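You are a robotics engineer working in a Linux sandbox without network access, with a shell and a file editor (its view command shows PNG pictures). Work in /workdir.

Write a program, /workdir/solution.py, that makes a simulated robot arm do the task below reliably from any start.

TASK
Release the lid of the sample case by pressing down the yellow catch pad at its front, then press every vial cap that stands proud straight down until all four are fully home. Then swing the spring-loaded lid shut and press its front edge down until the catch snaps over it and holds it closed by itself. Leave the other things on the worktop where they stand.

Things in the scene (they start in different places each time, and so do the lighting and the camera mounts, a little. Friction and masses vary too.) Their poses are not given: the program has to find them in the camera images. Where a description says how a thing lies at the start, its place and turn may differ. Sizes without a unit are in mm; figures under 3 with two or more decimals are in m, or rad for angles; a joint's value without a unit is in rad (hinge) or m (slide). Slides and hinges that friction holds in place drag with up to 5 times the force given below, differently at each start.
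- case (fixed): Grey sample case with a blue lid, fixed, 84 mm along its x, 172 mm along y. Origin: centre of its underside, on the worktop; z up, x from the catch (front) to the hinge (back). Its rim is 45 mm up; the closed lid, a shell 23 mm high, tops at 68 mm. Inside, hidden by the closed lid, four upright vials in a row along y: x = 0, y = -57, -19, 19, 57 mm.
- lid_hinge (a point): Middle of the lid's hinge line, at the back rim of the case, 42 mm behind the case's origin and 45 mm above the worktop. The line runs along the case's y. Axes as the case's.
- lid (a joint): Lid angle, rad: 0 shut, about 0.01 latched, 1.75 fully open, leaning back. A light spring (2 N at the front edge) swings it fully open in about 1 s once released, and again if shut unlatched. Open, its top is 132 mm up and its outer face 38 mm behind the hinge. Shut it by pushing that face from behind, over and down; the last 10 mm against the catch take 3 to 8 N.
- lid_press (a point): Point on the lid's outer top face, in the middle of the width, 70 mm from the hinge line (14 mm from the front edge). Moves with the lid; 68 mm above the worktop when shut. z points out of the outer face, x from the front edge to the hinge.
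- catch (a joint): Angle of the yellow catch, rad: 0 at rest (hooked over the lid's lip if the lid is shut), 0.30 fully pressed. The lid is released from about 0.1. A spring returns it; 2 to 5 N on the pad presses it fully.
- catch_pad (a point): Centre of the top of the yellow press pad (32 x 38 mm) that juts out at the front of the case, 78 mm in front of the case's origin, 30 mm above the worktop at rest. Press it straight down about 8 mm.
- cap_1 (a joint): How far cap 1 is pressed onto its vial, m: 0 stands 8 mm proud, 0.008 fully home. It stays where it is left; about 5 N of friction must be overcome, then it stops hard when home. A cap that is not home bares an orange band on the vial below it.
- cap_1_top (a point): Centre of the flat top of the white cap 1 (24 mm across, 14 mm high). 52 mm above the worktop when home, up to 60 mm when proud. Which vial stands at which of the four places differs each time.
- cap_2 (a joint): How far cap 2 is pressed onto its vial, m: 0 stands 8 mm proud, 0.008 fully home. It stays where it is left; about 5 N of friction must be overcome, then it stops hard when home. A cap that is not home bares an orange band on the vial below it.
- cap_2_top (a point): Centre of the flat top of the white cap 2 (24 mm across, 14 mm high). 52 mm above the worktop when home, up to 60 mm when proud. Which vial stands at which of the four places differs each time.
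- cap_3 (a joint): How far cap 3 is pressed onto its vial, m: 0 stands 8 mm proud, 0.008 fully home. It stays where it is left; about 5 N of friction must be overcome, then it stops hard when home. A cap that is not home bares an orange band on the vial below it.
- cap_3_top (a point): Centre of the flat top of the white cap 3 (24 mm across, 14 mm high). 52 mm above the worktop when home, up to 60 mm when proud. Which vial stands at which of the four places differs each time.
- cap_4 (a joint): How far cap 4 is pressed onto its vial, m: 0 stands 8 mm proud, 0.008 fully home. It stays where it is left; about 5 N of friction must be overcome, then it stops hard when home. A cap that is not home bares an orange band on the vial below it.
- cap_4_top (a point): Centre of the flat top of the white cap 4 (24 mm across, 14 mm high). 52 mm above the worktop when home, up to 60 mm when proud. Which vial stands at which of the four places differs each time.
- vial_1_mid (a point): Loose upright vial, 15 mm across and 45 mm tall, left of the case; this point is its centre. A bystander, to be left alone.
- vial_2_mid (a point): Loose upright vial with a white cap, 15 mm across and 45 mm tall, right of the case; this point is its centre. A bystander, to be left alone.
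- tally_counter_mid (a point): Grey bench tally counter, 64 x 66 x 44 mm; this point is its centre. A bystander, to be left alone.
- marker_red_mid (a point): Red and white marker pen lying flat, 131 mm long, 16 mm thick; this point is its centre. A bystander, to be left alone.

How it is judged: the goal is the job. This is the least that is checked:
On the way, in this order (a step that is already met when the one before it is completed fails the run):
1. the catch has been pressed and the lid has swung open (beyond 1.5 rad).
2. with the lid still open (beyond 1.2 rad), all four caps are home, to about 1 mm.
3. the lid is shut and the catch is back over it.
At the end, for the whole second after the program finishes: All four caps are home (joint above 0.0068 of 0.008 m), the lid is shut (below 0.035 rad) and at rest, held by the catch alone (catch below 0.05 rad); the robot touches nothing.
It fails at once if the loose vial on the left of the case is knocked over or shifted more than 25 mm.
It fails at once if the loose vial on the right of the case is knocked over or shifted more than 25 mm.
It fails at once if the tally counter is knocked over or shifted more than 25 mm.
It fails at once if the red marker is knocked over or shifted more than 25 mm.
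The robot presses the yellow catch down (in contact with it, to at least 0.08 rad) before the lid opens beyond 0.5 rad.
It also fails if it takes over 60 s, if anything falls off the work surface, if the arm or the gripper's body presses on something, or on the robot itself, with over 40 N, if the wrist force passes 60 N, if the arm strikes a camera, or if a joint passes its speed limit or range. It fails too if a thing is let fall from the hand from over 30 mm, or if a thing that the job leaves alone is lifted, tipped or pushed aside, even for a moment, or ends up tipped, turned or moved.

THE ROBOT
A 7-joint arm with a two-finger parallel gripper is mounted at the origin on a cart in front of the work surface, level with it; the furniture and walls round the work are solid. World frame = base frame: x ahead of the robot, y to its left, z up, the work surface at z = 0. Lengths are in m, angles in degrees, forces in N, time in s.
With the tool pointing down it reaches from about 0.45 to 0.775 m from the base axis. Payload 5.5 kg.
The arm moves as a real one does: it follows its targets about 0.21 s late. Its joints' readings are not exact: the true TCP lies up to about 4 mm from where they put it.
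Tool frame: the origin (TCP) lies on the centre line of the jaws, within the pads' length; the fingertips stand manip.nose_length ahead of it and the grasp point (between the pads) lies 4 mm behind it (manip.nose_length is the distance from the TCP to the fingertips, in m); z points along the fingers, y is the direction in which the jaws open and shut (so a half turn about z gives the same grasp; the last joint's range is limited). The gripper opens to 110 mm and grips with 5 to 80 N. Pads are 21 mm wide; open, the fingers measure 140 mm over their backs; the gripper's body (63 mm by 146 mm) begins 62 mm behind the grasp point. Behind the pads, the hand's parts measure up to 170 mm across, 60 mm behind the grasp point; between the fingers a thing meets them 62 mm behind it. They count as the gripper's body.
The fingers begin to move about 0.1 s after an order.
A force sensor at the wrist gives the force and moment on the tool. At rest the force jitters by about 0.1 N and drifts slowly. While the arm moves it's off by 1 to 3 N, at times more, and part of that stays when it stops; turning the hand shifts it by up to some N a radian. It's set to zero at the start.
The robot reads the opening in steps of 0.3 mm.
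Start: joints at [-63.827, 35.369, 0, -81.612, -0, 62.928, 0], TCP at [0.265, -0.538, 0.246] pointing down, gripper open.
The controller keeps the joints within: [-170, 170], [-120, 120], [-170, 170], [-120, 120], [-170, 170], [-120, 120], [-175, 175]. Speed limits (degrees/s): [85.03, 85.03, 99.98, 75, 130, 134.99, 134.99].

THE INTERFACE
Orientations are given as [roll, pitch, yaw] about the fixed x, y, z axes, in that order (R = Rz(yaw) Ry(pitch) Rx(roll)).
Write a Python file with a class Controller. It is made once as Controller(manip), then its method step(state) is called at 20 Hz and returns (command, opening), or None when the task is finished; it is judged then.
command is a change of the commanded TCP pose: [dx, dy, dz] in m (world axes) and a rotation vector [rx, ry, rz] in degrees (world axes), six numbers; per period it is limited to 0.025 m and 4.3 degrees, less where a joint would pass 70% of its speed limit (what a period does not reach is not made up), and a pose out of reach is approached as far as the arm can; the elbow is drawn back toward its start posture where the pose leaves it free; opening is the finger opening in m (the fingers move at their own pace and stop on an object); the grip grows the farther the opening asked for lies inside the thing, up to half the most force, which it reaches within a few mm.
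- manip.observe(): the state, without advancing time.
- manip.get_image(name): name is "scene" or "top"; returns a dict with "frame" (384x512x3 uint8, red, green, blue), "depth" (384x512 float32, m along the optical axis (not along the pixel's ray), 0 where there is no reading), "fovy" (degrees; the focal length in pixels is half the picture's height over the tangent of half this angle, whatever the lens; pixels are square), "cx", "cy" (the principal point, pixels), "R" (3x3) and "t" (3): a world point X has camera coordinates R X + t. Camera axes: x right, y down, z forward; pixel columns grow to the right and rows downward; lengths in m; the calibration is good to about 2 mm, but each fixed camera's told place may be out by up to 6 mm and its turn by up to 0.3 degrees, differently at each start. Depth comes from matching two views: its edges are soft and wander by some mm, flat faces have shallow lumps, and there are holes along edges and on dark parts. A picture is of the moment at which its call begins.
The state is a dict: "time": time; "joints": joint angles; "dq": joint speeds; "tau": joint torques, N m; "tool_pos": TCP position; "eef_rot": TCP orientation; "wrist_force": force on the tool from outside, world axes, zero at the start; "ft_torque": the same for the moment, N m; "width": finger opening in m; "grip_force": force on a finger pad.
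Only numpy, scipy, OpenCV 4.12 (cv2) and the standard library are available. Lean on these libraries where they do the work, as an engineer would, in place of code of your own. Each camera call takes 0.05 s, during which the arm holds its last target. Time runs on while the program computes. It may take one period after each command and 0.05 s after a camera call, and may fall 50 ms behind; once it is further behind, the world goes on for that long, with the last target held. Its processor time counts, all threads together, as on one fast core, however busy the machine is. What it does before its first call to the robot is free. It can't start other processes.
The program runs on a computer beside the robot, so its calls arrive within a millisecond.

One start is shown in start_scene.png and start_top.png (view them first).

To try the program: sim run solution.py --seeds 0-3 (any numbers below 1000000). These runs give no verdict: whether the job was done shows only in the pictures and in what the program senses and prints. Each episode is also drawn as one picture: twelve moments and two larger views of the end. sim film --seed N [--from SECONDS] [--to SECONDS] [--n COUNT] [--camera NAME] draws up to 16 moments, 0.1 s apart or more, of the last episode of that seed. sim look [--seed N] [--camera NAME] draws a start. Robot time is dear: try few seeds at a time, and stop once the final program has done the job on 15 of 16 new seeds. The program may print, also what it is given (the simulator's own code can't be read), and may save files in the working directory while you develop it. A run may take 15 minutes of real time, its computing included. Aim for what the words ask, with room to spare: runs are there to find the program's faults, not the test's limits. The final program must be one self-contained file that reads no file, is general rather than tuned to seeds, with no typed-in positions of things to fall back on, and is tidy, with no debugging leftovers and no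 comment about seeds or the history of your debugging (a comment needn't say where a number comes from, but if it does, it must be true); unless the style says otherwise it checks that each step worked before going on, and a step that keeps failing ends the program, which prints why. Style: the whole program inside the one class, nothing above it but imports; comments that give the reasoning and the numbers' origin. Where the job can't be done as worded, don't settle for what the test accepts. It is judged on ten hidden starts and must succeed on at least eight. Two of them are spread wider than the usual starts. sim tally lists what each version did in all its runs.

View /workdir/start_scene.png

View /workdir/start_top.png

```bash
cd /workdir; ls -la; sim --help; sim run --help; sim look --help; sim film --help; python3 -c "import matplotlib; print(1)"; nproc
```

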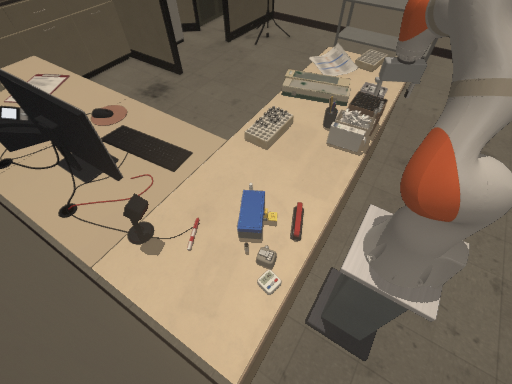

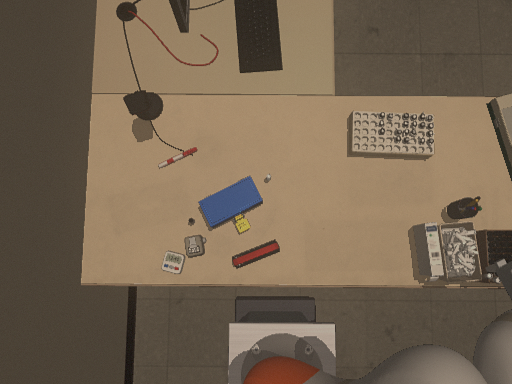

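```text
total 524
drwxr-xr-x  3 agent agent   4096 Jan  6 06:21 .
drwxr-xr-x 23 root  root    4096 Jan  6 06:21 ..
drwxr-xr-x  2 agent agent   4096 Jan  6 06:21 pics
-rw-r--r--  1 agent agent 243855 Jan  1  1970 start_scene.png
-rw-r--r--  1 agent agent 275940 Jan  1  1970 start_top.png
usage: sim [-h] {run,look,film,tally} ...

positional arguments:
  {run,look,film,tally}

options:
  -h, --help            show this help message and exit
usage: sim run [-h] [--seeds SEEDS] [--film] program

positional arguments:
  program

options:
  -h, --help     show this help message and exit
  --seeds SEEDS
  --film
usage: sim look [-h] [--seed SEED] [--camera CAMERA]

options:
  -h, --help       show this help message and exit
  --seed SEED
  --camera CAMERA
usage: sim film [-h] [--seed SEED] [--from START] [--to STOP] [--n N]
                [--camera CAMERA]

options:
  -h, --help       show this help message and exit
  --seed SEED
  --from START
  --to STOP
  --n N
  --camera CAMERA
4
Traceback (most recent call last):
  File "<string>", line 1, in <module>
    import matplotlib; print(1)
    ^^^^^^^^^^^^^^^^^
ModuleNotFoundError: No module named 'matplotlib'
```

```bash
cd /workdir; mkdir -p data; cat > cap.py <<'E'
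import numpy as np, pickle, os, glob
class Controller:
    def __init__(s, manip):
        s.m=manip
    def step(s, st):
        n=len(glob.glob('/workdir/data/s*.pkl'))
        d={k:[s.m.get_image(k) for _ in range(3)] for k in ('top','scene')}
        d['st']=st
        print(st, s.m.nose_length, [a for a in dir(s.m) if a[0]!='_'])
        pickle.dump(d,open('/workdir/data/s%d.pkl'%n,'wb'))
        return None
E
time sim run cap.py --seeds 0-7; ls data pics
```

```text
seed 0: ran (1.6 s)
  peaks (forces smoothed over 0.04 s; joint_speed as a share of its limit): {'wrist_N': 0.04, 'joint_speed': 0.0}
  printed:
    {'time': 0.0, 'joints': array([-6.38277851e+01,  3.53685291e+01,  5.48377911e-04, -8.16119739e+01,
            1.58302715e-06,  6.29270537e+01,  5.40215267e-04]), 'dq': array([-0.08755072, -0.03791039, -0.06840368,  0.00954721,  0.01735384,
            0.11976329,  0.01409395]), 'tau': array([-2.30261737e-02, -6.02247359e+01, -5.11978921e-01,  2.47924284e+01,
           -6.54046566e-01, -2.20292616e-02,  2.20706564e-02]), 'tool_pos': array([ 0.26465552, -0.53849803,  0.24551271]), 'eef_rot': array([1.79999680e+02, 9.24432620e-02, 1.16172121e+02]), 'wrist_force': array([0., 0., 0.]), 'ft_torque': array([-0.00136158, -0.00088072, -0.00204803]), 'grip_force': 0.0, 'width': 0.11052599999999999} 0.008 ['Unreachable', 'get_image', 'nose_length', 'observe']
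seed 1: ran (1.6 s)
  peaks (forces smoothed over 0.04 s; joint_speed as a share of its limit): {'wrist_N': 0.04, 'joint_speed': 0.0}
  printed:
    {'time': 0.0, 'joints': array([-6.38274359e+01,  3.53688492e+01,  6.13177833e-05, -8.16123216e+01,
            1.00241854e-04,  6.29279775e+01, -1.50102822e-04]), 'dq': array([-0.07535203, -0.00693009,  0.09075193,  0.08171406,  0.02782528,
            0.05644256,  0.0379934 ]), 'tau': array([-1.98082554e-02, -6.02007916e+01, -5.00467990e-01,  2.48209314e+01,
           -6.32717227e-01, -1.28329466e-02,  2.16957520e-02]), 'tool_pos': array([ 0.26465148, -0.53849127,  0.24550718]), 'eef_rot': array([1.79999875e+02, 9.08517674e-02, 1.16172719e+02]), 'wrist_force': array([0., 0., 0.]), 'ft_torque': array([ 0.00202101, -0.00462398,  0.00136805]), 'grip_force': 0.0, 'width': 0.11052599999999999} 0.008 ['Unreachable', 'get_image', 'nose_length', 'observe']
seed 2: ran (1.6 s)
  peaks (forces smoothed over 0.04 s; joint_speed as a share of its limit): {'wrist_N': 0.04, 'joint_speed': 0.0}
  printed:
    {'time': 0.0, 'joints': array([-6.38269658e+01,  3.53688612e+01,  2.85941238e-04, -8.16120065e+01,
           -2.79733743e-04,  6.29282577e+01,  8.26513889e-05]), 'dq': array([ 0.04787143,  0.0263536 ,  0.05067583, -0.05126882,  0.01752731,
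            0.01387767,  0.01220687]), 'tau': array([-2.34581393e-02, -6.02227698e+01, -5.36254742e-01,  2.47921672e+01,
           -6.47486751e-01, -2.04041914e-02, -3.82896378e-03]), 'tool_pos': array([ 0.2646569 , -0.53848988,  0.24550902]), 'eef_rot': array([-1.79999916e+02,  9.08746931e-02,  1.16173312e+02]), 'wrist_force': array([0., 0., 0.]), 'ft_torque': array([ 0.00050899,  0.00265541, -0.00144623]), 'grip_force': 0.0, 'width': 0.11052599999999999} 0.008 ['Unreachable', 'get_image', 'nose_length', 'observe']
seed 3: ran (1.6 s)
  peaks (forces smoothed over 0.04 s; joint_speed as a share of its limit): {'wrist_N': 0.04, 'joint_speed': 0.0}
  printed:
    {'time': 0.0, 'joints': array([-6.38273045e+01,  3.53687983e+01, -6.28875609e-05, -8.16120462e+01,
            5.70295270e-04,  6.29277934e+01,  1.92779844e-04]), 'dq': array([ 0.00432718,  0.04281759, -0.0157789 , -0.03184594, -0.02288818,
           -0.05763558,  0.00132822]), 'tau': array([ 8.51635985e-04, -6.02125447e+01, -5.23753651e-01,  2.47702999e+01,
           -6.48109261e-01, -6.50627909e-03,  2.66930441e-02]), 'tool_pos': array([ 0.26465485, -0.53849316,  0.24550943]), 'eef_rot': array([1.79999528e+02, 9.13620571e-02, 1.16172192e+02]), 'wrist_force': array([0., 0., 0.]), 'ft_torque': array([-0.00134507, -0.00186989, -0.00285939]), 'grip_force': 0.0, 'width': 0.11052599999999999} 0.008 ['Unreachable', 'get_image', 'nose_length', 'observe']
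seed 4: ran (1.6 s)
  peaks (forces smoothed over 0.04 s; joint_speed as a share of its limit): {'wrist_N': 0.04, 'joint_speed': 0.0}
  printed:
    {'time': 0.0, 'joints': array([-6.38273536e+01,  3.53688639e+01,  1.87319002e-04, -8.16117661e+01,
            1.73095246e-04,  6.29277696e+01, -5.65112362e-04]), 'dq': array([-0.02824955, -0.04040631, -0.03761389,  0.0292213 ,  0.00910605,
           -0.02358864,  0.00111193]), 'tau': array([-1.48652869e-02, -6.02421481e+01, -5.32503701e-01,  2.47965583e+01,
           -6.59001851e-01,  1.11180824e-02, -9.62948403e-03]), 'tool_pos': array([ 0.26465601, -0.53849506,  0.24551049]), 'eef_rot': array([1.79999738e+02, 9.16003208e-02, 1.16173285e+02]), 'wrist_force': array([0., 0., 0.]), 'ft_torque': array([ 0.00531108, -0.00381464,  0.00570349]), 'grip_force': 0.0, 'width': 0.11052599999999999} 0.008 ['Unreachable', 'get_image', 'nose_length', 'observe']
seed 5: ran (1.6 s)
  peaks (forces smoothed over 0.04 s; joint_speed as a share of its limit): {'wrist_N': 0.04, 'joint_speed': 0.0}
  printed:
    {'time': 0.0, 'joints': array([-6.38272782e+01,  3.53684936e+01,  9.65064616e-05, -8.16125788e+01,
            2.39440838e-04,  6.29273308e+01, -6.70892390e-04]), 'dq': array([-0.04504688, -0.07730807,  0.026051  ,  0.00824678,  0.01388243,
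           -0.11209055, -0.04725406]), 'tau': array([-4.87815076e-03, -6.02479637e+01, -5.10558308e-01,  2.47592785e+01,
           -6.63322669e-01, -2.63507365e-02,  3.18419912e-02]), 'tool_pos': array([ 0.26465458, -0.53849171,  0.24550931]), 'eef_rot': array([1.79999732e+02, 9.15968423e-02, 1.16173362e+02]), 'wrist_force': array([0., 0., 0.]), 'ft_torque': array([-0.00044885,  0.00120142,  0.00192589]), 'grip_force': 0.0, 'width': 0.11052599999999999} 0.008 ['Unreachable', 'get_image', 'nose_length', 'observe']
seed 6: ran (1.6 s)
  peaks (forces smoothed over 0.04 s; joint_speed as a share of its limit): {'wrist_N': 0.04, 'joint_speed': 0.0}
  printed:
    {'time': 0.0, 'joints': array([-6.38278165e+01,  3.53684362e+01,  8.38917570e-05, -8.16121960e+01,
           -3.95800284e-04,  6.29281974e+01, -6.66178232e-05]), 'dq': array([ 0.00136895, -0.04693681, -0.02593689,  0.03539169, -0.00590943,
           -0.02868526,  0.00901196]), 'tau': array([ 5.44069992e-03, -6.02020323e+01, -5.10957056e-01,  2.47967237e+01,
           -6.73903075e-01, -8.13062725e-03,  4.97826086e-03]), 'tool_pos': array([ 0.26464653, -0.53849456,  0.24551229]), 'eef_rot': array([-1.79999696e+02,  9.11703911e-02,  1.16172499e+02]), 'wrist_force': array([0., 0., 0.]), 'ft_torque': array([0.00233658, 0.00085031, 0.00108372]), 'grip_force': 0.0, 'width': 0.11052599999999999} 0.008 ['Unreachable', 'get_image', 'nose_length', 'observe']
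seed 7: ran (1.6 s)
  peaks (forces smoothed over 0.04 s; joint_speed as a share of its limit): {'wrist_N': 0.04, 'joint_speed': 0.0}
  printed:
    {'time': 0.0, 'joints': array([-6.38276885e+01,  3.53688758e+01,  9.47717425e-06, -8.16127129e+01,
            1.75910666e-04,  6.29274439e+01, -8.49757554e-05]), 'dq': array([-0.00035416,  0.00396075,  0.06914133, -0.03826153,  0.0078522 ,
            0.02575755, -0.03012704]), 'tau': array([ 2.61052950e-02, -6.02393729e+01, -5.50780236e-01,  2.48188817e+01,
           -6.60762376e-01, -4.77718981e-02,  2.38305169e-02]), 'tool_pos': array([ 0.26464868, -0.53849197,  0.24550447]), 'eef_rot': array([1.79999838e+02, 9.09673832e-02, 1.16172324e+02]), 'wrist_force': array([0., 0., 0.]), 'ft_torque': array([-0.0028522 ,  0.00191007,  0.00517451]), 'grip_force': 0.0, 'width': 0.11052599999999999} 0.008 ['Unreachable', 'get_image', 'nose_length', 'observe']
8 run
data:
s0.pkl
s1.pkl

pics:

real	0m39.842s
user	0m0.095s
sys	0m0.011s
```

```bash
cd /workdir; ls -la data pics; cat > v.py <<'E'
import pickle,glob,numpy as np,cv2
fs=sorted(glob.glob('data/s*.pkl'))
for f in fs:
    d=pickle.load(open(f,'rb'))
    for k in('top','scene'):
        im=d[k][0]; print(f,k,im['fovy'],im['cx'],im['cy'],-im['R'].T@im['t'],im['R'][2])
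E
python3 v.py
```

```text
data:
total 16144
drwxr-xr-x 2 agent agent    4096 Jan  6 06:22 .
drwxr-xr-x 4 agent agent    4096 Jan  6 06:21 ..
-rw-r--r-- 1 agent agent 8260164 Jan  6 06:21 s0.pkl
-rw-r--r-- 1 agent agent 8260164 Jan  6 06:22 s1.pkl

pics:
total 8
drwxr-xr-x 2 agent agent 4096 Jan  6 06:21 .
drwxr-xr-x 4 agent agent 4096 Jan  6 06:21 ..
data/s0.pkl top 45.71984061064104 261.41470175012273 198.70859284840148 [0.35138169 0.05919858 1.40711383] [ 0.12802361  0.00257983 -0.99176776]
data/s0.pkl scene 71.72064986409993 257.63569558605263 190.61236683676793 [0.18976579 0.60322569 0.86849514] [ 0.33512352 -0.5262489  -0.78150772]
data/s1.pkl top 45.71984061064104 261.41470175012273 198.70859284840148 [0.35117943 0.07607488 1.38004913] [ 0.12804604 -0.02679624 -0.99140616]
data/s1.pkl scene 71.72064986409993 257.63569558605263 190.61236683676793 [0.17094738 0.59851792 0.85259267] [ 0.36272553 -0.54528142 -0.7557105 ]
```

```bash
cd /workdir; rm data/*; cat > cap.py <<'E'
import numpy as np, pickle
class Controller:
    def __init__(s, manip):
        s.m=manip
    def step(s, st):
        d={k:[s.m.get_image(k) for _ in range(3)] for k in ('top','scene')}
        n=int(abs(d['top'][0]['t'][0])*1e7)%100000
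        print(n)
        pickle.dump(d,open('/workdir/data/s%05d.pkl'%n,'wb'))
        return None
E
sim run cap.py --seeds 0-11 | grep -v peaks | tr '\n' ' '; ls data pics
cat > v.py <<'E'
import pickle,glob,numpy as np,cv2
fs=sorted(glob.glob('data/s*.pkl'))
T=[]
for f in fs:
    d=pickle.load(open(f,'rb'))
    T.append(d['top'][0]['frame'][:,:,::-1])
while len(T)%4: T.append(T[0]*0)
cv2.imwrite('m.png',np.vstack([np.hstack(T[i:i+4]) for i in range(0,len(T),4)]))
E
python3 v.py
```

View /workdir/m.png

```text
seed 0: ran (1.6 s)   printed:     40636 seed 1: ran (1.6 s)   printed:     80592 seed 2: ran (1.6 s)   printed:     92369 seed 3: ran (1.6 s)   printed:     94723 seed 4: ran (1.6 s)   printed:     12008 seed 5: ran (1.6 s)   printed:     4078 seed 6: ran (1.6 s)   printed:     9362 seed 7: ran (1.6 s)   printed:     70543 seed 8: ran (1.6 s)   printed:     72489 seed 9: ran (1.6 s)   printed:     40359 seed 10: ran (1.6 s)   printed:     75829 seed 11: ran (1.6 s)   printed:     98701 12 run data:
s04078.pkl
s09362.pkl
s12008.pkl
s40359.pkl
s40636.pkl
s70543.pkl
s72489.pkl
s75829.pkl
s80592.pkl
s92369.pkl
s94723.pkl
s98701.pkl

pics:
```

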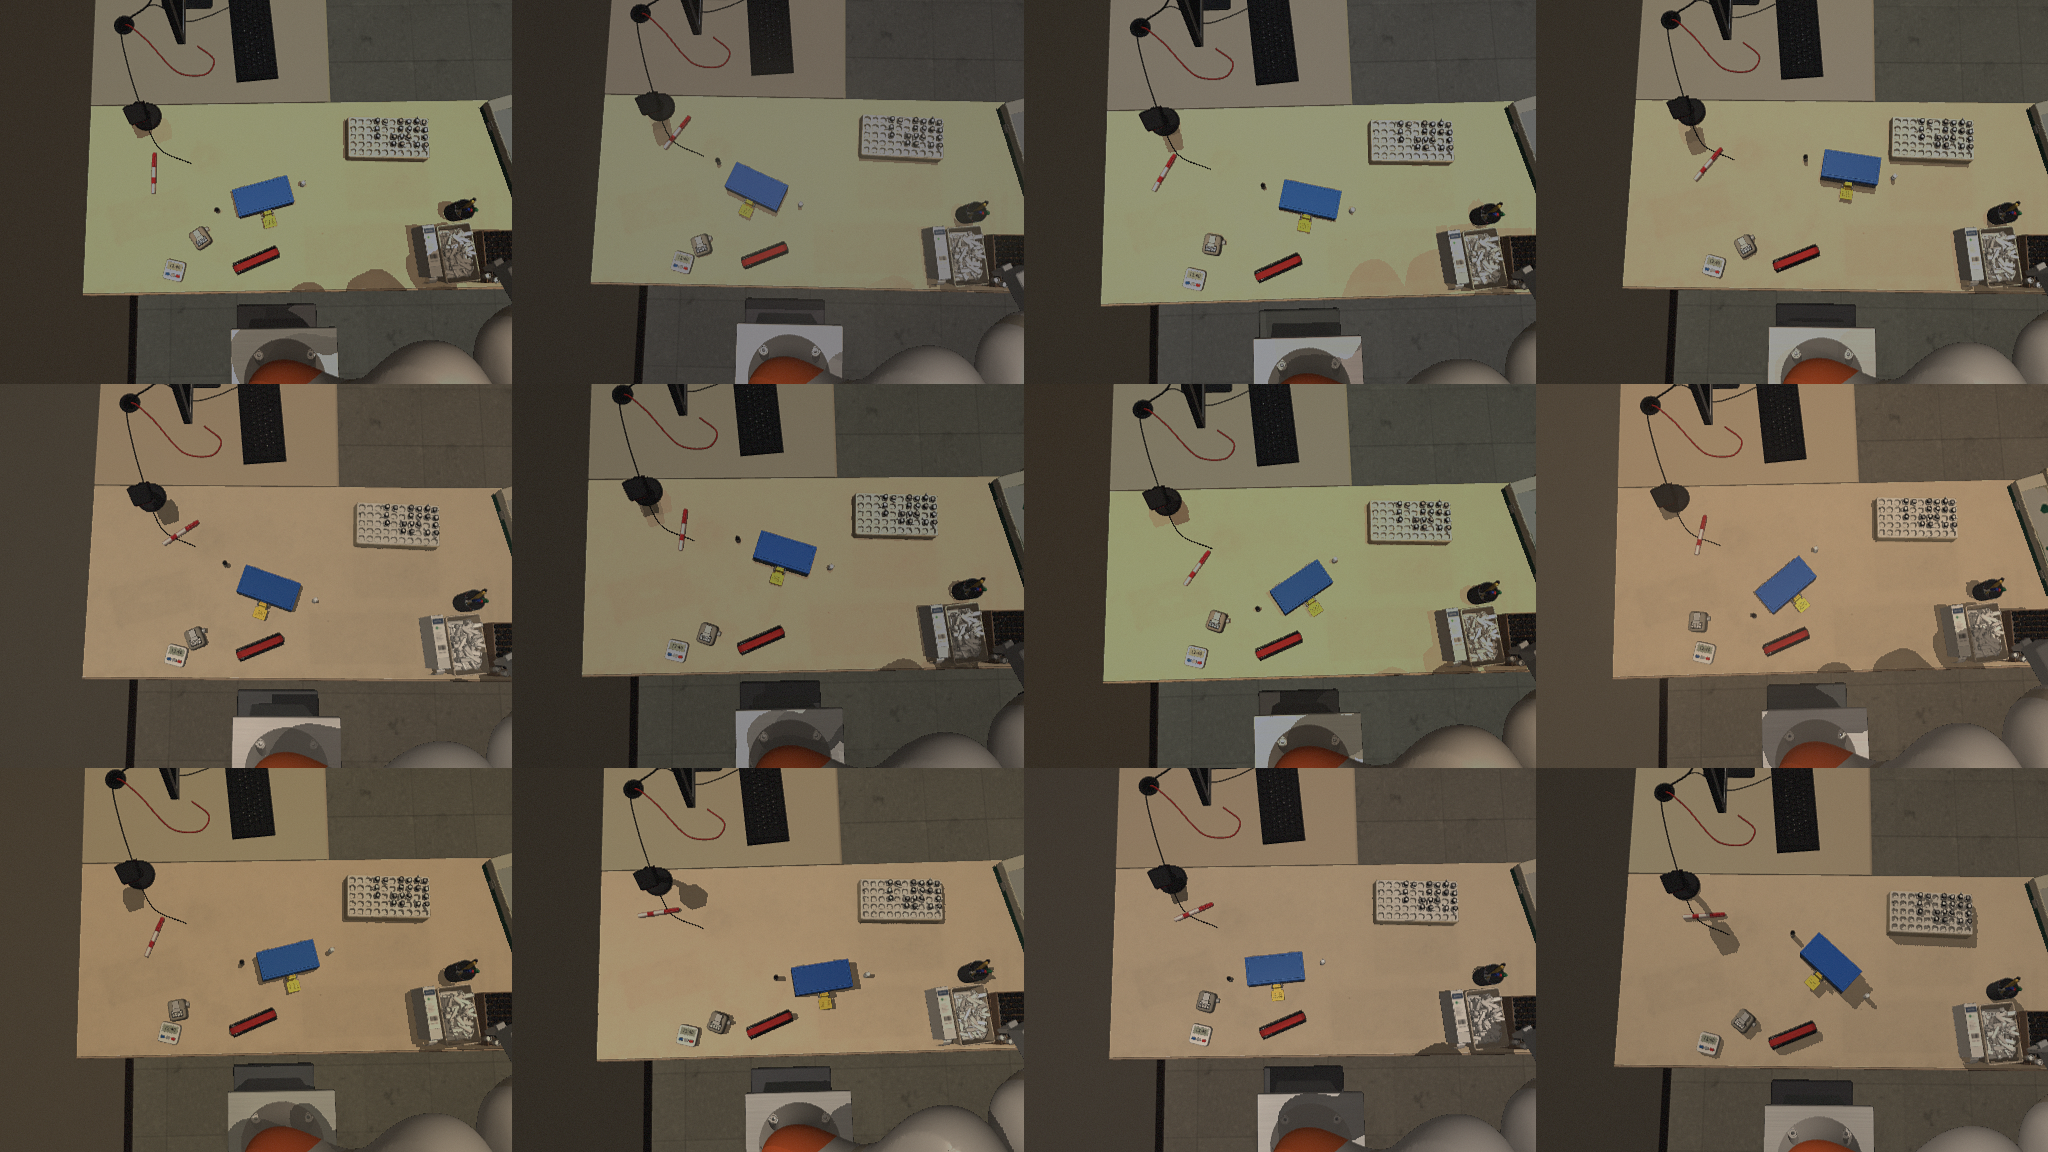

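```bash
cd /workdir; cat > v.py <<'E'
import pickle,glob,numpy as np,cv2
fs=sorted(glob.glob('data/s*.pkl'))
def cloud(im):
    h,w=im['depth'].shape; f=h/2/np.tan(np.radians(im['fovy'])/2)
    u,v=np.meshgrid(np.arange(w),np.arange(h)); z=im['depth']
    return (np.stack([(u-im['cx'])/f*z,(v-im['cy'])/f*z,z],-1)-im['t'])@im['R']
rows=[]
for f in fs[:12:3]:
    d=pickle.load(open(f,'rb')); r=[]
    for k in('top','scene'):
        im=d[k][0]; P=cloud(im); hsv=cv2.cvtColor(im['frame'],cv2.COLOR_RGB2HSV)
        m=(hsv[...,0]>100)&(hsv[...,0]<125)&(hsv[...,1]>110)&(hsv[...,2]>50)
        n,l,s,c=cv2.connectedComponentsWithStats(m.astype('u1')); i=1+np.argmax(s[1:,4]); u,v=c[i].astype(int)
        Q=P[(l==i)&(im['depth']>0)]
        print(f,k,np.median(Q,0), np.std(d[k][0]['depth'][l==i]-d[k][1]['depth'][l==i]))
        sl=np.s_[v-50:v+50,u-50:u+50]
        r.append(cv2.resize(im['frame'][sl][:,:,::-1],None,fx=5,fy=5,interpolation=0))
        z=cv2.applyColorMap(np.clip((P[sl][...,2]+.01)/.09*255,0,255).astype('u1'),cv2.COLORMAP_JET); z[im['depth'][sl]==0]=0
        r.append(cv2.resize(z,None,fx=5,fy=5,interpolation=0))
    rows.append(np.hstack(r))
cv2.imwrite('m.png',np.vstack(rows))
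E
python3 v.py
```

View /workdir/m.png

```text
data/s04078.pkl top [0.54271175 0.05556549 0.06015239] 0.20302111
data/s04078.pkl scene [0.54232525 0.07135969 0.07165679] 0.14528379
data/s40359.pkl top [ 0.63287307 -0.0787308   0.06727183] 0.22726129
data/s40359.pkl scene [ 0.61879564 -0.06444009  0.06872438] 0.09076901
data/s72489.pkl top [0.5227102  0.00730229 0.07209394] 0.21419153
data/s72489.pkl scene [0.52658509 0.01488662 0.07068009] 0.16001739
data/s92369.pkl top [ 0.49188921 -0.07929984  0.06509326] 0.23034517
data/s92369.pkl scene [ 0.48177951 -0.05842599  0.06232973] 0.1301799
```

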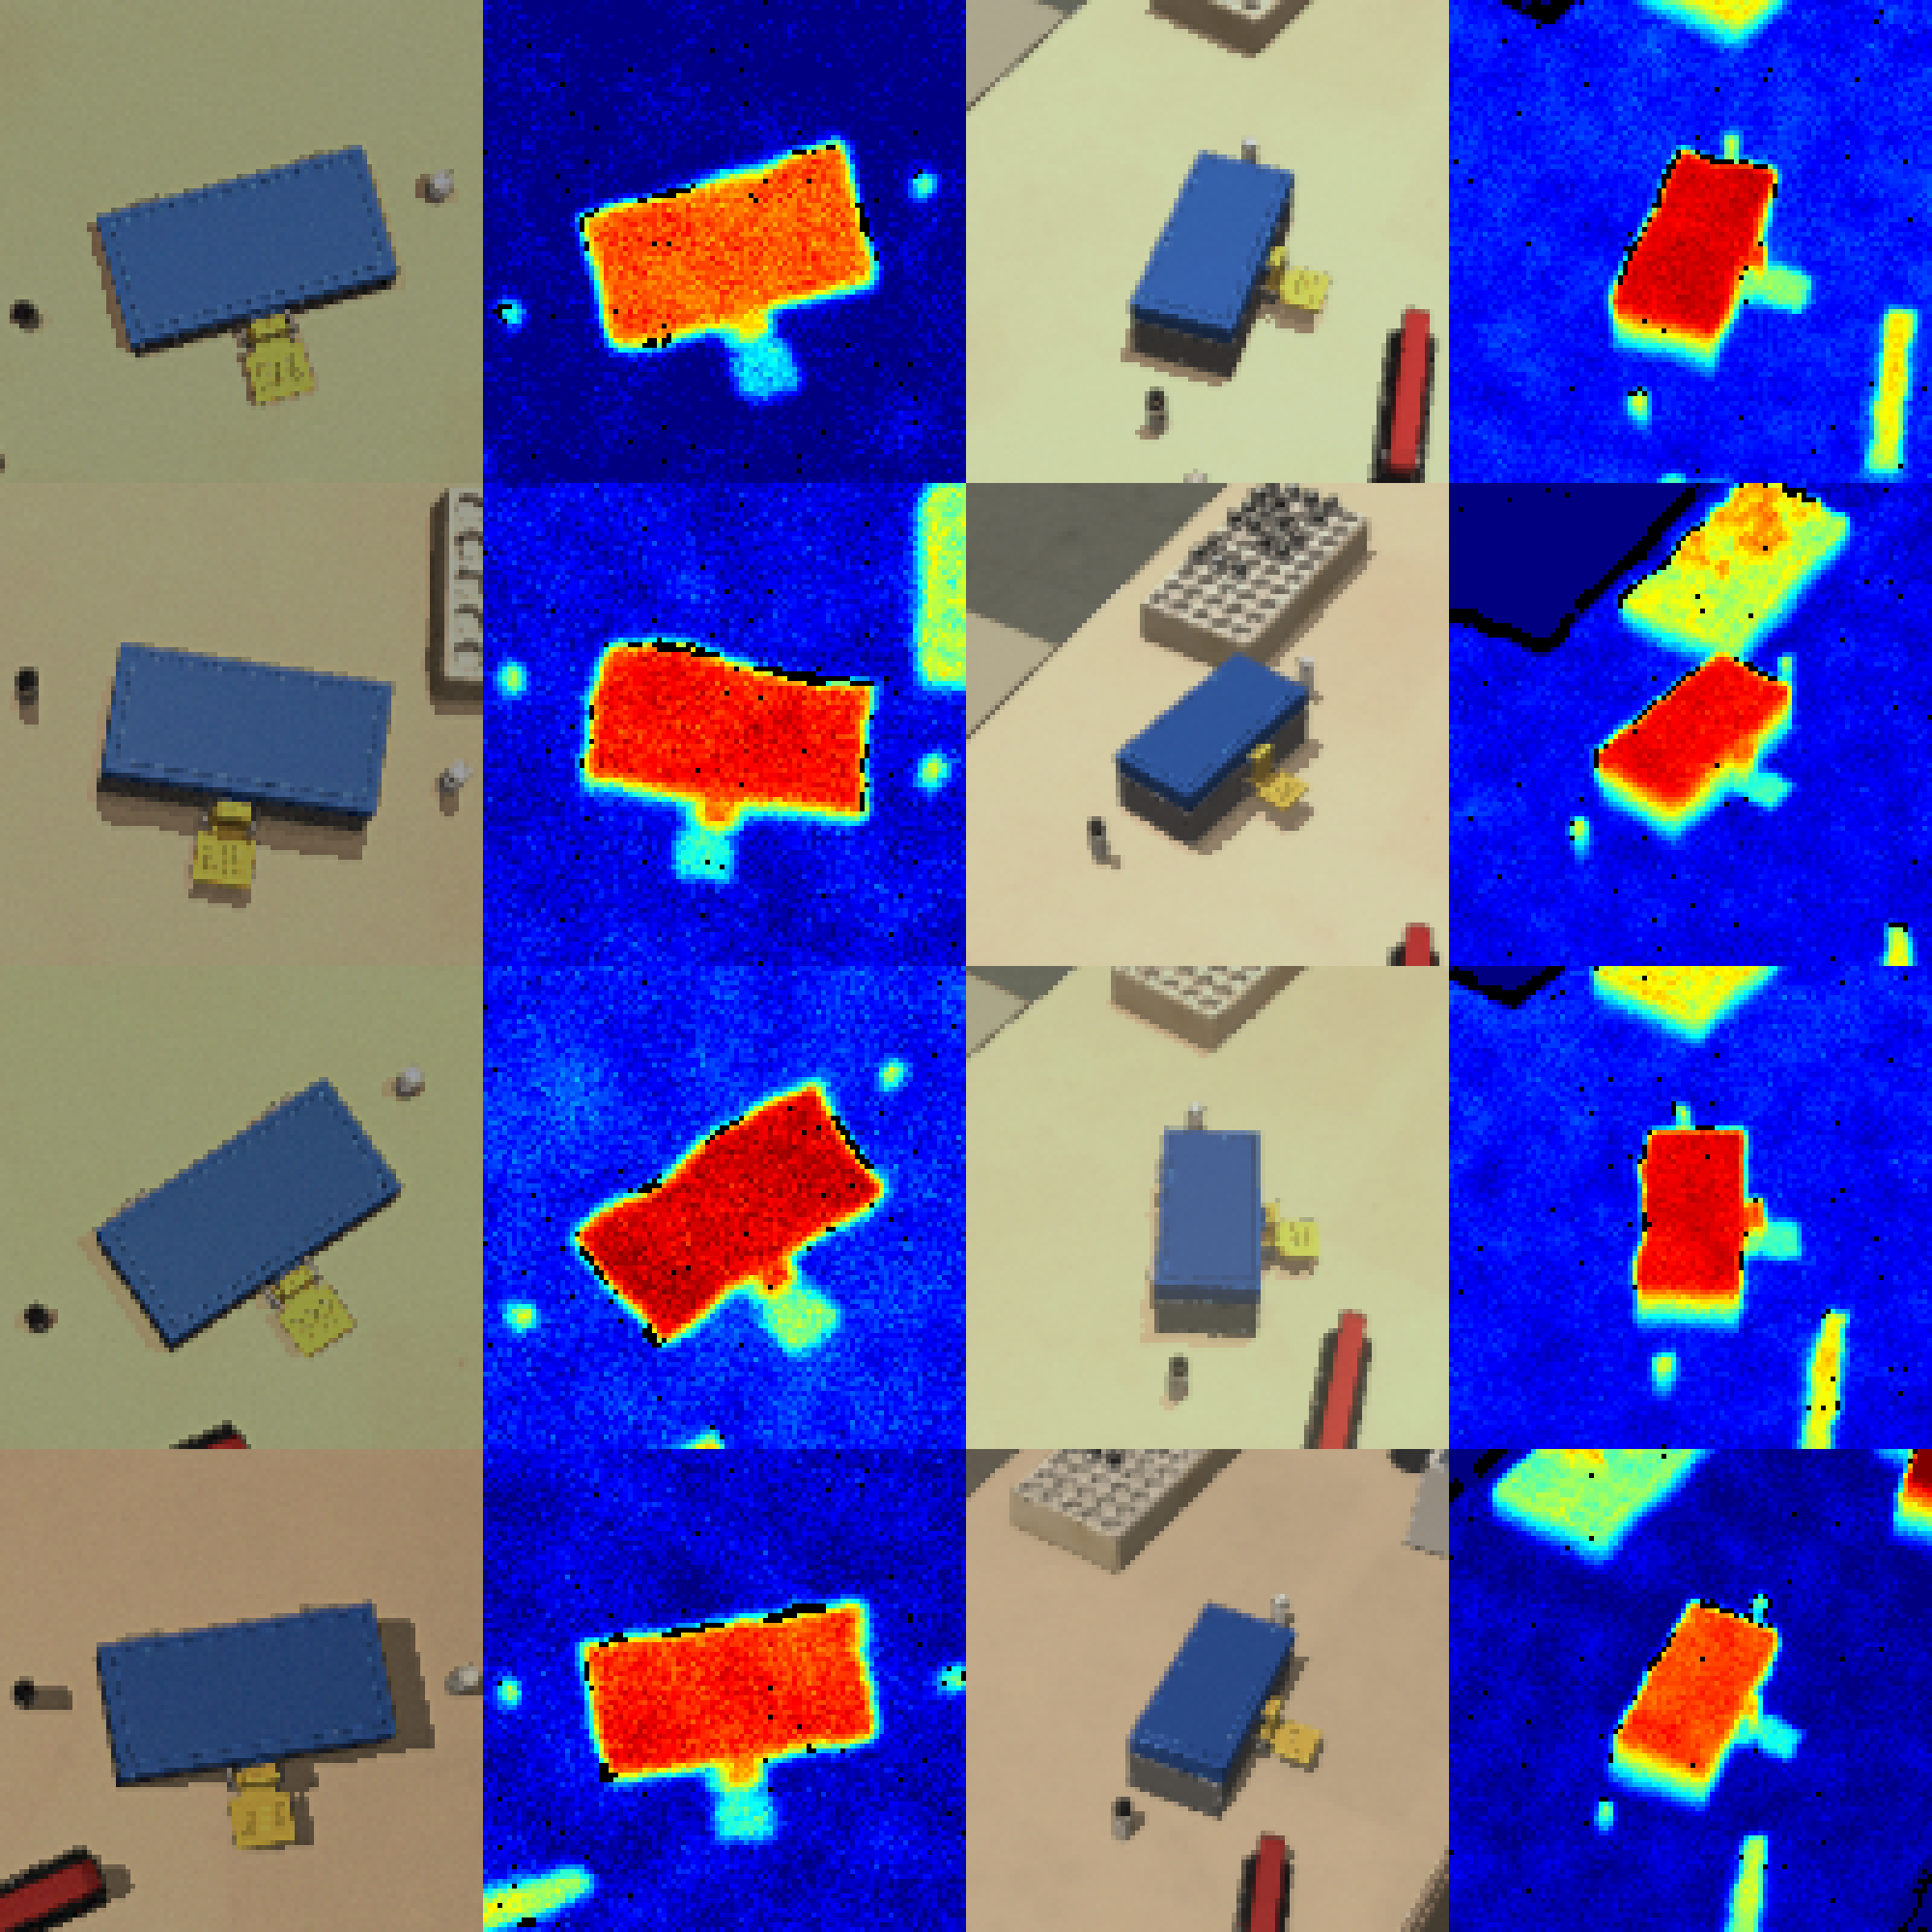

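```bash
cd /workdir; cat > p.py <<'E'
import pickle,glob,numpy as np,cv2,time
from scipy.optimize import least_squares
from scipy.spatial.transform import Rotation as Rot
fs=sorted(glob.glob('data/s*.pkl'))
def rays(im):
    h,w=im['depth'].shape; f=h/2/np.tan(np.radians(im['fovy'])/2)
    u,v=np.meshgrid(np.arange(w),np.arange(h))
    return f,np.stack([(u-im['cx'])/f,(v-im['cy'])/f,np.ones((h,w))],-1)
def fit(im,R,t,pts,x0,f):
    B=np.array([[x,y,z] for x in(-.042,.042) for y in(-.086,.086) for z in(.045,.068)])
    def res(p):
        W=Rot.from_euler('z',p[2]).apply(B)+[p[0],p[1],0]; C=W@R.T+t
        H=cv2.convexHull((C[:,:2]/C[:,2:]*f+[im['cx'],im['cy']]).astype('f4'))
        return np.array([cv2.pointPolygonTest(H,(float(a),float(b)),True) for a,b in pts])-p[3]
    r=least_squares(res,list(x0)+[0.5],loss='soft_l1',f_scale=.5,diff_step=None,jac=lambda p:np.stack([(res(p+e)-res(p-e))/(2*e.sum()) for e in np.diag([2e-4,2e-4,2e-3,.1])],1))
    return r.x,np.sqrt(np.mean(r.fun**2))
M=[]
for fn in fs:
    d=pickle.load(open(fn,'rb')); out={}
    for k in('top','scene'):
        im=d[k][0]; f,ry=rays(im); R,t=im['R'],im['t']; z=im['depth']
        P=(ry*z[...,None]-t)@R
        rgb=im['frame'].astype(float)
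        m=(rgb[...,2]>1.35*rgb[...,0]+4)&(rgb[...,2]>1.1*rgb[...,1])
        n,l,s,c=cv2.connectedComponentsWithStats(m.astype('u1')); i=1+np.argmax(s[1:,4]); m=l==i
        Q=P[m&(z>0)]; Q=Q[Q[:,2]>np.median(Q[:,2])-.008]; c0=Q.mean(0); ax=np.linalg.eigh(np.cov(Q[:,:2].T))[1][:,0]; ax*=np.sign(ax[0])
        pts=max(cv2.findContours(m.astype('u1'),0,1)[0],key=len)[:,0]
        x0=[c0[0],c0[1],np.arctan2(ax[1],ax[0])]
        a,e=fit(im,R,t,pts,x0,f)
        T=P[(z>0)&(abs(P[...,2])<.02)&(np.hypot(P[...,0]-c0[0],P[...,1]-c0[1])<.4)]
        A=np.c_[T[:,:2]-c0[:2],np.ones(len(T))]; w=np.ones(len(T),bool)
        for th in(.006,.004,.004): co=np.linalg.lstsq(A[w],T[w,2],rcond=None)[0]; w=abs(A@co-T[:,2])<th
        b,_=fit(im,R,t+R@[0,0,co[2]],pts,x0,f)
        C=-R.T@t; Rc=Rot.from_rotvec([-co[1],co[0],0]).as_matrix(); p0=Rc@(np.array([c0[0],c0[1],co[2]])-C)+C
        C2=C-[0,0,p0[2]]; R2=R@Rc.T
        cc,_=fit(im,R2,-R2@C2,pts,x0,f)
        out[k]=(a,b,cc)
        print(fn,k,np.round(a*[1e3,1e3,57.3,1],1),'rms %.2f'%e,'plane',np.round(co*[57.3,57.3,1e3],2),'lidz %.1f'%((c0[2]-co[2])*1e3))
        M.append(m)
    D=[(out['top'][j]-out['scene'][j])[:3]*[1e3,1e3,57.3] for j in range(3)]
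    a=out['top'][0]; u=np.array([np.cos(a[2]),np.sin(a[2])])
    print('   diff',*np.round(D,1),'r pad %.3f back %.3f'%(np.linalg.norm(a[:2]-.08*u),np.linalg.norm(a[:2]+.11*u)))
E
python3 p.py
```

```text
data/s04078.pkl top [543.6  56.1  14.3   0.7] rms 0.33 plane [-0.12  0.   -9.04] lidz 69.5
data/s04078.pkl scene [550.2  54.1  14.7   0.7] rms 0.31 plane [ 0.01 -0.09  3.02] lidz 68.5
   diff [-6.6  2.  -0.4] [-3.8 -0.2 -0.4] [-0.7 -1.5 -0.4] r pad 0.468 back 0.656
data/s09362.pkl top [559.7 106.4 -23.6   0.7] rms 0.32 plane [ 0.1  -0.12  3.44] lidz 68.3
data/s09362.pkl scene [566.8 105.4 -22.8   1.2] rms 0.44 plane [ 0.14 -0.01  3.46] lidz 69.3
   diff [-7.   0.9 -0.9] [-6.1 -1.3 -0.9] [-6.3  1.3 -0.9] r pad 0.506 back 0.663
data/s12008.pkl top [545.1 -17.6 -13.7   0.7] rms 0.34 plane [-0.21  0.07 -4.2 ] lidz 68.1
data/s12008.pkl scene [554.2 -26.6 -13.4   1.5] rms 0.27 plane [-0.1  -0.06  2.68] lidz 69.3
   diff [-9.2  9.  -0.3] [-7.4  6.7 -0.3] [-4.   4.2 -0.2] r pad 0.467 back 0.653
data/s40359.pkl top [635.6 -80.7  -8.5   0.8] rms 0.33 plane [ 0.07 -0.02 -1.68] lidz 69.3
data/s40359.pkl scene [625.3 -79.   -8.4   0.8] rms 0.32 plane [0.12 0.21 0.15] lidz 68.4
   diff [10.3 -1.7 -0.1] [10.8 -2.  -0.1] [10.8  1.5 -0.3] r pad 0.561 back 0.751
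data/s40636.pkl top [530.7  55.1 -19.3   0.6] rms 0.33 plane [-0.1   0.01  0.38] lidz 70.0
data/s40636.pkl scene [525.1  51.8 -19.6   1.6] rms 0.42 plane [-0.17  0.29 -1.42] lidz 69.1
   diff [5.6 3.3 0.3] [4.9 4.3 0.3] [4.8 8.1 0.2] r pad 0.462 back 0.635
data/s70543.pkl top [612.8   6.1 -18.    0.7] rms 0.33 plane [0.29 0.06 2.79] lidz 69.5
data/s70543.pkl scene [608.7   4.3 -18.2   1.7] rms 0.36 plane [-0.1   0.06 -1.61] lidz 68.5
   diff [4.  1.8 0.2] [2.6 3.2 0.2] [-5.4  2.6  0.2] r pad 0.538 back 0.718
data/s72489.pkl top [5.249e+02 6.600e+00 3.250e+01 5.000e-01] rms 0.27 plane [-0.07  0.11  3.33] lidz 69.2
data/s72489.pkl scene [537.5  -2.3  32.5   0.9] rms 0.67 plane [ 0.29 -0.17  1.21] lidz 69.2
   diff [-12.6   8.9   0. ] [-12.5   8.2   0. ] [-7.   3.3  0. ] r pad 0.459 back 0.621
data/s75829.pkl top [525.1  79.   38.5   0.7] rms 0.30 plane [0.01 0.33 5.4 ] lidz 69.3
data/s75829.pkl scene [531.2  71.7  38.8   1.2] rms 0.75 plane [ 0.1   0.2  -0.81] lidz 68.8
   diff [-6.1  7.3 -0.3] [-7.2  7.7 -0.3] [-5.9  2.8 -0.3] r pad 0.463 back 0.629
data/s80592.pkl top [530.7 -17.8  12.7   0.7] rms 0.34 plane [-0.1   0.19 -2.11] lidz 69.2
data/s80592.pkl scene [537.2 -21.3  13.2   0.9] rms 0.35 plane [ 0.1   0.2  -4.04] lidz 69.0
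   diff [-6.5  3.5 -0.5] [-7.9  6.4 -0.5] [-4.2  4.9 -0.5] r pad 0.454 back 0.638
data/s92369.pkl top [493.2 -78.8   7.5   0.5] rms 0.35 plane [ 0.12  0.1  -3.36] lidz 69.0
data/s92369.pkl scene [485.2 -69.7   7.6   0.9] rms 0.26 plane [ 0.05  0.26 -5.77] lidz 68.2
   diff [ 8.  -9.  -0.1] [ 6.2 -4.7 -0.1] [ 3.9 -3.5 -0.1] r pad 0.423 back 0.606
data/s94723.pkl top [520.9  95.6   5.3   0.6] rms 0.34 plane [-0.19 -0.21 -1.68] lidz 68.0
data/s94723.pkl scene [523.6 100.6   5.5   0.8] rms 0.29 plane [ 0.12 -0.17  1.43] lidz 69.0
   diff [-2.7 -5.  -0.1] [-1.9 -5.8 -0.1] [ 4.4 -3.3 -0.1] r pad 0.450 back 0.639
data/s98701.pkl top [559.8 -31.3 -42.3   0.6] rms 0.28 plane [-0.12 -0.05  0.52] lidz 69.2
data/s98701.pkl scene [564.8 -31.5 -42.3   0.8] rms 0.42 plane [-0.12 -0.05 -0.01] lidz 67.6
   diff [-5.1  0.2  0. ] [-5.1  0.2  0. ] [-4.   0.5  0.1] r pad 0.501 back 0.650
```

```bash
cd /workdir; cat > solution.py <<'E'
import cv2
import numpy as np
from scipy.optimize import least_squares
from scipy.spatial.transform import Rotation


class Controller:
    DT = 0.05
    CAMERAS = ("top", "scene")
    HALF_X, HALF_Y = 0.042, 0.086
    RIM_Z, LID_Z = 0.045, 0.068
    PAD_X, PAD_Z = -0.078, 0.030
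    CAP_YS = (-0.057, -0.019, 0.019, 0.057)
    HOME_Z, PROUD_Z = 0.052, 0.060
    LID_OPEN = 1.75
    HALF_FINGER = 0.0105

    class Failed(Exception):
        pass

    def __init__(self, manip):
        self.manip = manip
        self.state = manip.observe()
        self.pos = np.array(self.state["tool_pos"], float)
        self.rot = Rotation.from_euler("xyz", self.state["eef_rot"], degrees=True)
        self.script = self.job()

    def step(self, state):
        self.state = state
        try:
            return next(self.script), 0.0
        except StopIteration:
            return None
        except self.Failed as why:
            print("Stopped:", why)
            return None

    # ---- seeing
    def view(self, name):
        im = self.manip.get_image(name)
        h, w = im["depth"].shape
        f = h / 2 / np.tan(np.radians(im["fovy"]) / 2)
        im["K"] = np.array([[f, 0, im["cx"]], [0, f, im["cy"]], [0, 0, 1]])
        r, g, b = cv2.split(im["frame"].astype(np.float32))
        im["blue"] = (b > 1.35 * r + 4) & (b > 1.1 * g)
        im["yellow"] = (r > 1.8 * b + 10) & (g > 1.6 * b + 10)
        return im

    @staticmethod
    def points(im, mask):
        v, u = np.nonzero(mask & (im["depth"] > 0))
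        rays = np.c_[u, v, np.ones(len(u))] @ np.linalg.inv(im["K"]).T
        return (rays * im["depth"][v, u, None] - im["t"]) @ im["R"]

    def find_lid(self, im):
        n, labels, stats, _ = cv2.connectedComponentsWithStats(im["blue"].astype(np.uint8))
        for i in 1 + np.argsort(-stats[1:, cv2.CC_STAT_AREA])[:5]:
            pts = self.points(im, labels == i)
            pts = pts[abs(pts[:, 2] - self.LID_Z) < 0.018]
            if len(pts) < 200:
                continue
            spread, axes = np.linalg.eigh(np.cov(pts[:, :2].T))
            if np.allclose(np.sqrt(3 * spread), [self.HALF_X, self.HALF_Y], rtol=0.3):
                return labels == i, pts.mean(0)[:2], np.arctan2(axes[1, 0], axes[0, 0])
        return None

    def level(self, im, centre):
        grid = np.zeros(im["depth"].shape, bool)
        grid[::3, ::3] = True
        pts = self.points(im, grid)
        pts = pts[(abs(pts[:, 2]) < 0.02) & (np.linalg.norm(pts[:, :2] - centre, axis=1) < 0.4)]
        A = np.c_[pts[:, :2] - centre, np.ones(len(pts))]
        keep = np.ones(len(pts), bool)
        for tol in (0.006, 0.004, 0.004):
            plane = np.linalg.lstsq(A[keep], pts[keep, 2], rcond=None)[0]
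            keep = abs(A @ plane - pts[:, 2]) < tol
        turn = Rotation.from_rotvec([-plane[1], plane[0], 0]).as_matrix()
        eye = -im["R"].T @ im["t"]
        eye[2] = -(turn @ (np.r_[centre, plane[2]] - eye))[2]
        im["R"] = im["R"] @ turn.T
        im["t"] = -im["R"] @ eye

    def fit_case(self, im):
        found = self.find_lid(im)
        if found is None:
            return None
        mask, centre, yaw = found
        self.level(im, centre)
        yellow = self.points(im, im["yellow"])
        along = (yellow[:, :2] - centre) @ np.array([np.cos(yaw), np.sin(yaw)])
        near = (np.linalg.norm(yellow[:, :2] - centre, axis=1) < 0.11) & (yellow[:, 2] > 0.018)
        if near.sum() < 15:
            return None
        if np.median(along[near]) > 0:
            yaw += np.pi
        contours, _ = cv2.findContours(mask.astype(np.uint8), cv2.RETR_EXTERNAL, cv2.CHAIN_APPROX_NONE)
        outline = max(contours, key=len)[:, 0].astype(float)
        box = np.array([[x, y, z] for x in (-self.HALF_X, self.HALF_X)
                        for y in (-self.HALF_Y, self.HALF_Y) for z in (self.RIM_Z, self.LID_Z)])

        def misfit(p):
            corners = Rotation.from_euler("z", p[2]).apply(box) + [p[0], p[1], 0]
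            px = (corners @ im["R"].T + im["t"]) @ im["K"].T
            hull = cv2.convexHull((px[:, :2] / px[:, 2:]).astype(np.float32))
            return np.array([cv2.pointPolygonTest(hull, tuple(q), True) for q in outline]) - p[3]

        def slope(p):
            steps = np.diag([2e-4, 2e-4, 2e-3, 0.1])
            return np.transpose([(misfit(p + e) - misfit(p - e)) / (2 * e.sum()) for e in steps])

        fit = least_squares(misfit, [*centre, yaw, 0.5], slope, loss="soft_l1", f_scale=0.5, max_nfev=20)
        return fit.x[:3] if np.median(abs(fit.fun)) < 1 else None

    def locate(self):
        for _ in range(3):
            fits = [self.fit_case(self.view(name)) for name in self.CAMERAS]
            fits = np.array([f for f in fits if f is not None])
            if len(fits) == 2:
                break
        if len(fits) == 0:
            raise self.Failed("the shut case and its pad were not found in the pictures")
        self.origin = np.r_[fits[:, :2].mean(0), 0]
        self.yaw = np.angle(np.exp(1j * fits[:, 2]).sum())
        self.frame = Rotation.from_euler("z", self.yaw)
        print("case", fits.round(4).tolist())

    def lid_seen(self):
        up = flat = 0
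        for name in self.CAMERAS:
            im = self.view(name)
            x, y, z = self.frame.inv().apply(self.points(im, im["blue"]) - self.origin).T
            within = abs(y) < self.HALF_Y + 0.01
            a = np.sum(within & (z > 0.095) & (z < 0.15) & (x > 0.035) & (x < 0.10))
            b = np.sum(within & (abs(z - self.LID_Z) < 0.012) & (abs(x + 0.01) < 0.03))
            c = np.sum(within & (z > 0.085) & (z < 0.15) & (x > -0.06) & (x < 0.03))
            print("lid", self.state["time"], name, a, b, c)
            up += a; flat += b
        return up, flat

    # ---- moving
    def tip(self):
        rot = Rotation.from_euler("xyz", self.state["eef_rot"], degrees=True)
        tip = self.state["tool_pos"] + rot.apply([0, 0, self.manip.nose_length])
        return self.frame.inv().apply(tip - self.origin)

    def pose(self, tip):
        p = self.origin + self.frame.apply(tip)
        r = np.hypot(p[0], p[1])
        lean = np.arcsin(np.clip((r - np.clip(r, 0.435, 0.76)) / 0.28, -0.3, 0.4))
        rot = (Rotation.from_rotvec(lean * np.array([p[1], -p[0], 0]) / r)
               * Rotation.from_euler("xz", [np.pi, np.pi + self.yaw]))
        return p - rot.apply([0, 0, self.manip.nose_length]), rot

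    def order(self, pos, rot):
        command = np.r_[pos - self.pos, (rot * self.rot.inv()).as_rotvec(degrees=True)]
        self.pos, self.rot = pos, rot
        return command

    def aim(self, tip):
        self.target = np.array(tip, float)
        return self.order(*self.pose(self.target))

    def wait(self, seconds):
        for _ in range(round(seconds / self.DT)):
            yield np.zeros(6)

    def ramp(self, seconds):
        n = max(2, int(np.ceil(seconds / self.DT)))
        return (1 - np.cos(np.linspace(0, np.pi, n + 1)[1:])) / 2

    def move(self, tip, speed=0.12):
        start, way = self.target, np.array(tip) - self.target
        for s in self.ramp(max(0.3, np.linalg.norm(way) / speed)):
            yield self.aim(start + s * way)

    def swing_to(self, tip):
        pos, rot = self.pose(tip)
        a, b = ([np.hypot(p[0], p[1]), np.arctan2(p[1], p[0]), p[2]] for p in (self.pos, pos))
        way = np.subtract(b, a)
        first = self.rot
        turn = (rot * first.inv()).as_rotvec()
        for s in self.ramp(max(1.5, abs(way[1]) / 0.5, np.linalg.norm(turn) / 0.7)):
            r, bearing, z = a + s * way
            yield self.order(np.array([r * np.cos(bearing), r * np.sin(bearing), z]),
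                             Rotation.from_rotvec(s * turn) * first)
        self.target = np.array(tip, float)

    def press(self, force, floor):
        yield from self.wait(0.4)
        print("at", self.target.round(4), self.tip().round(4), self.state["wrist_force"].round(1), self.state["joints"].round())
        zero = self.state["wrist_force"][2]
        held = 0
        while held < 6 and self.tip()[2] > floor and self.target[2] > floor - 0.01:
            f = self.state["wrist_force"][2] - zero
            held += f > 0.9 * force
            yield self.aim(self.target - [0, 0, 0.008 * self.DT * np.clip(1 - f / force, -1, 1) ** 1 if f > .6*force else 0.008*self.DT])
        print("end", self.state["time"], self.tip().round(4), self.state["wrist_force"][2] - zero)

    def job(self):
        self.locate()
        yield from self.wait(0.05)
        x = self.PAD_X - 0.002
        yield from self.swing_to([x, 0, 0.20])
        yield from self.move([x, 0, self.PAD_Z + 0.012], 0.15)
        self.lid_seen()
        yield from self.press(10, 0.015)
        yield from self.wait(0.8)
        self.lid_seen()
        yield from self.move([x, 0, 0.085])
        self.lid_seen()
        for y in self.CAP_YS:
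            yield from self.move([0, y, 0.075])
            yield from self.move([0, y, 0.066])
            yield from self.press(32, 0.044)
            yield from self.move([0, y, 0.075])
        yield from self.move([0, 0, 0.16])
        self.lid_seen()
        yield from self.move([0.11, 0, 0.16])
        yield from self.move([0.11, 0, 0.105])
        def arc(t):
            s = np.interp(t, [0, 1.2], [0.078, 0.062])
            return [self.HALF_X - s*np.cos(t) + 0.023*np.sin(t) + self.HALF_FINGER, 0, self.RIM_Z + s*np.sin(t) + 0.023*np.cos(t)]
        yield from self.move(arc(1.75), 0.06)
        for s in self.ramp(3):
            yield self.aim(arc(1.75 + s * (0.17 - 1.75)))
        yield from self.move([-0.026, 0, self.target[2]])
        yield from self.press(20, 0.06)
        yield from self.move([-0.026, 0, 0.17])
        yield from self.wait(1)
        self.lid_seen()
E
cat > wrap.py <<'E'
import sys
s=open('solution.py').read()
s+='''

_C=Controller
class Controller(_C):
    def __init__(s,m):
        super().__init__(m); s.L=[]; s.I=[]
    def view(s,name):
        im=super().view(name); s.I.append((s.state['time'],name,dict(im))); return im
    def step(s,st):
        r=super().step(st)
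        if hasattr(s,'target'): s.L.append(np.r_[st['time'],s.target,s.tip(),s.frame.inv().apply(st['wrist_force']),s.frame.inv().apply(st['ft_torque']),st['joints'],st['width'],st['grip_force']])
        if r is None:
            import pickle
            n='/workdir/data/log_%d_%d.pkl'%(s.origin[0]*1e3,s.origin[1]*1e3); print(n)
            pickle.dump((np.array(s.L),s.I,s.origin,s.yaw),open(n,'wb'))
        return r
'''
open('dev.py','w').write(s)
E
python3 wrap.py; sim run dev.py --seeds 0; ls pics
```

```text
seed 0: stopped at 12.22 s: the force at the wrist passed 60 N (12.22 s)
  peaks (forces smoothed over 0.04 s; joint_speed as a share of its limit): {'wrist_N': 60.62, 'joint_speed': 0.43}
  printed:
    case [[0.533, 0.0554, 5.9467], [0.5281, 0.0464, 5.9451]]
    lid 3.85 top 0 3 9
    lid 3.85 scene 0 184 6
    at [-0.08   0.     0.042] [-0.08   -0.      0.0422] [-0.3 -0.  -0. ] [   3.   41.    8. -111.  -11.   28.   38.]
    end 6.85 [-0.0802 -0.      0.0268] 8.254015890270324
    lid 7.65 top 365 0 0
    lid 7.65 scene 120 0 0
    lid 8.25 top 390 0 0
    lid 8.25 scene 137 0 0
    at [ 0.    -0.057  0.066] [-0.     -0.057   0.0662] [-0.4  0.1  0. ] [  -3.   42.    4. -103.   -4.   36.   23.]
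seed 0 drawn, picture: /workdir/pics/film_21_0.png
1 run
film_21_0.png
```

View /workdir/pics/film_21_0.png

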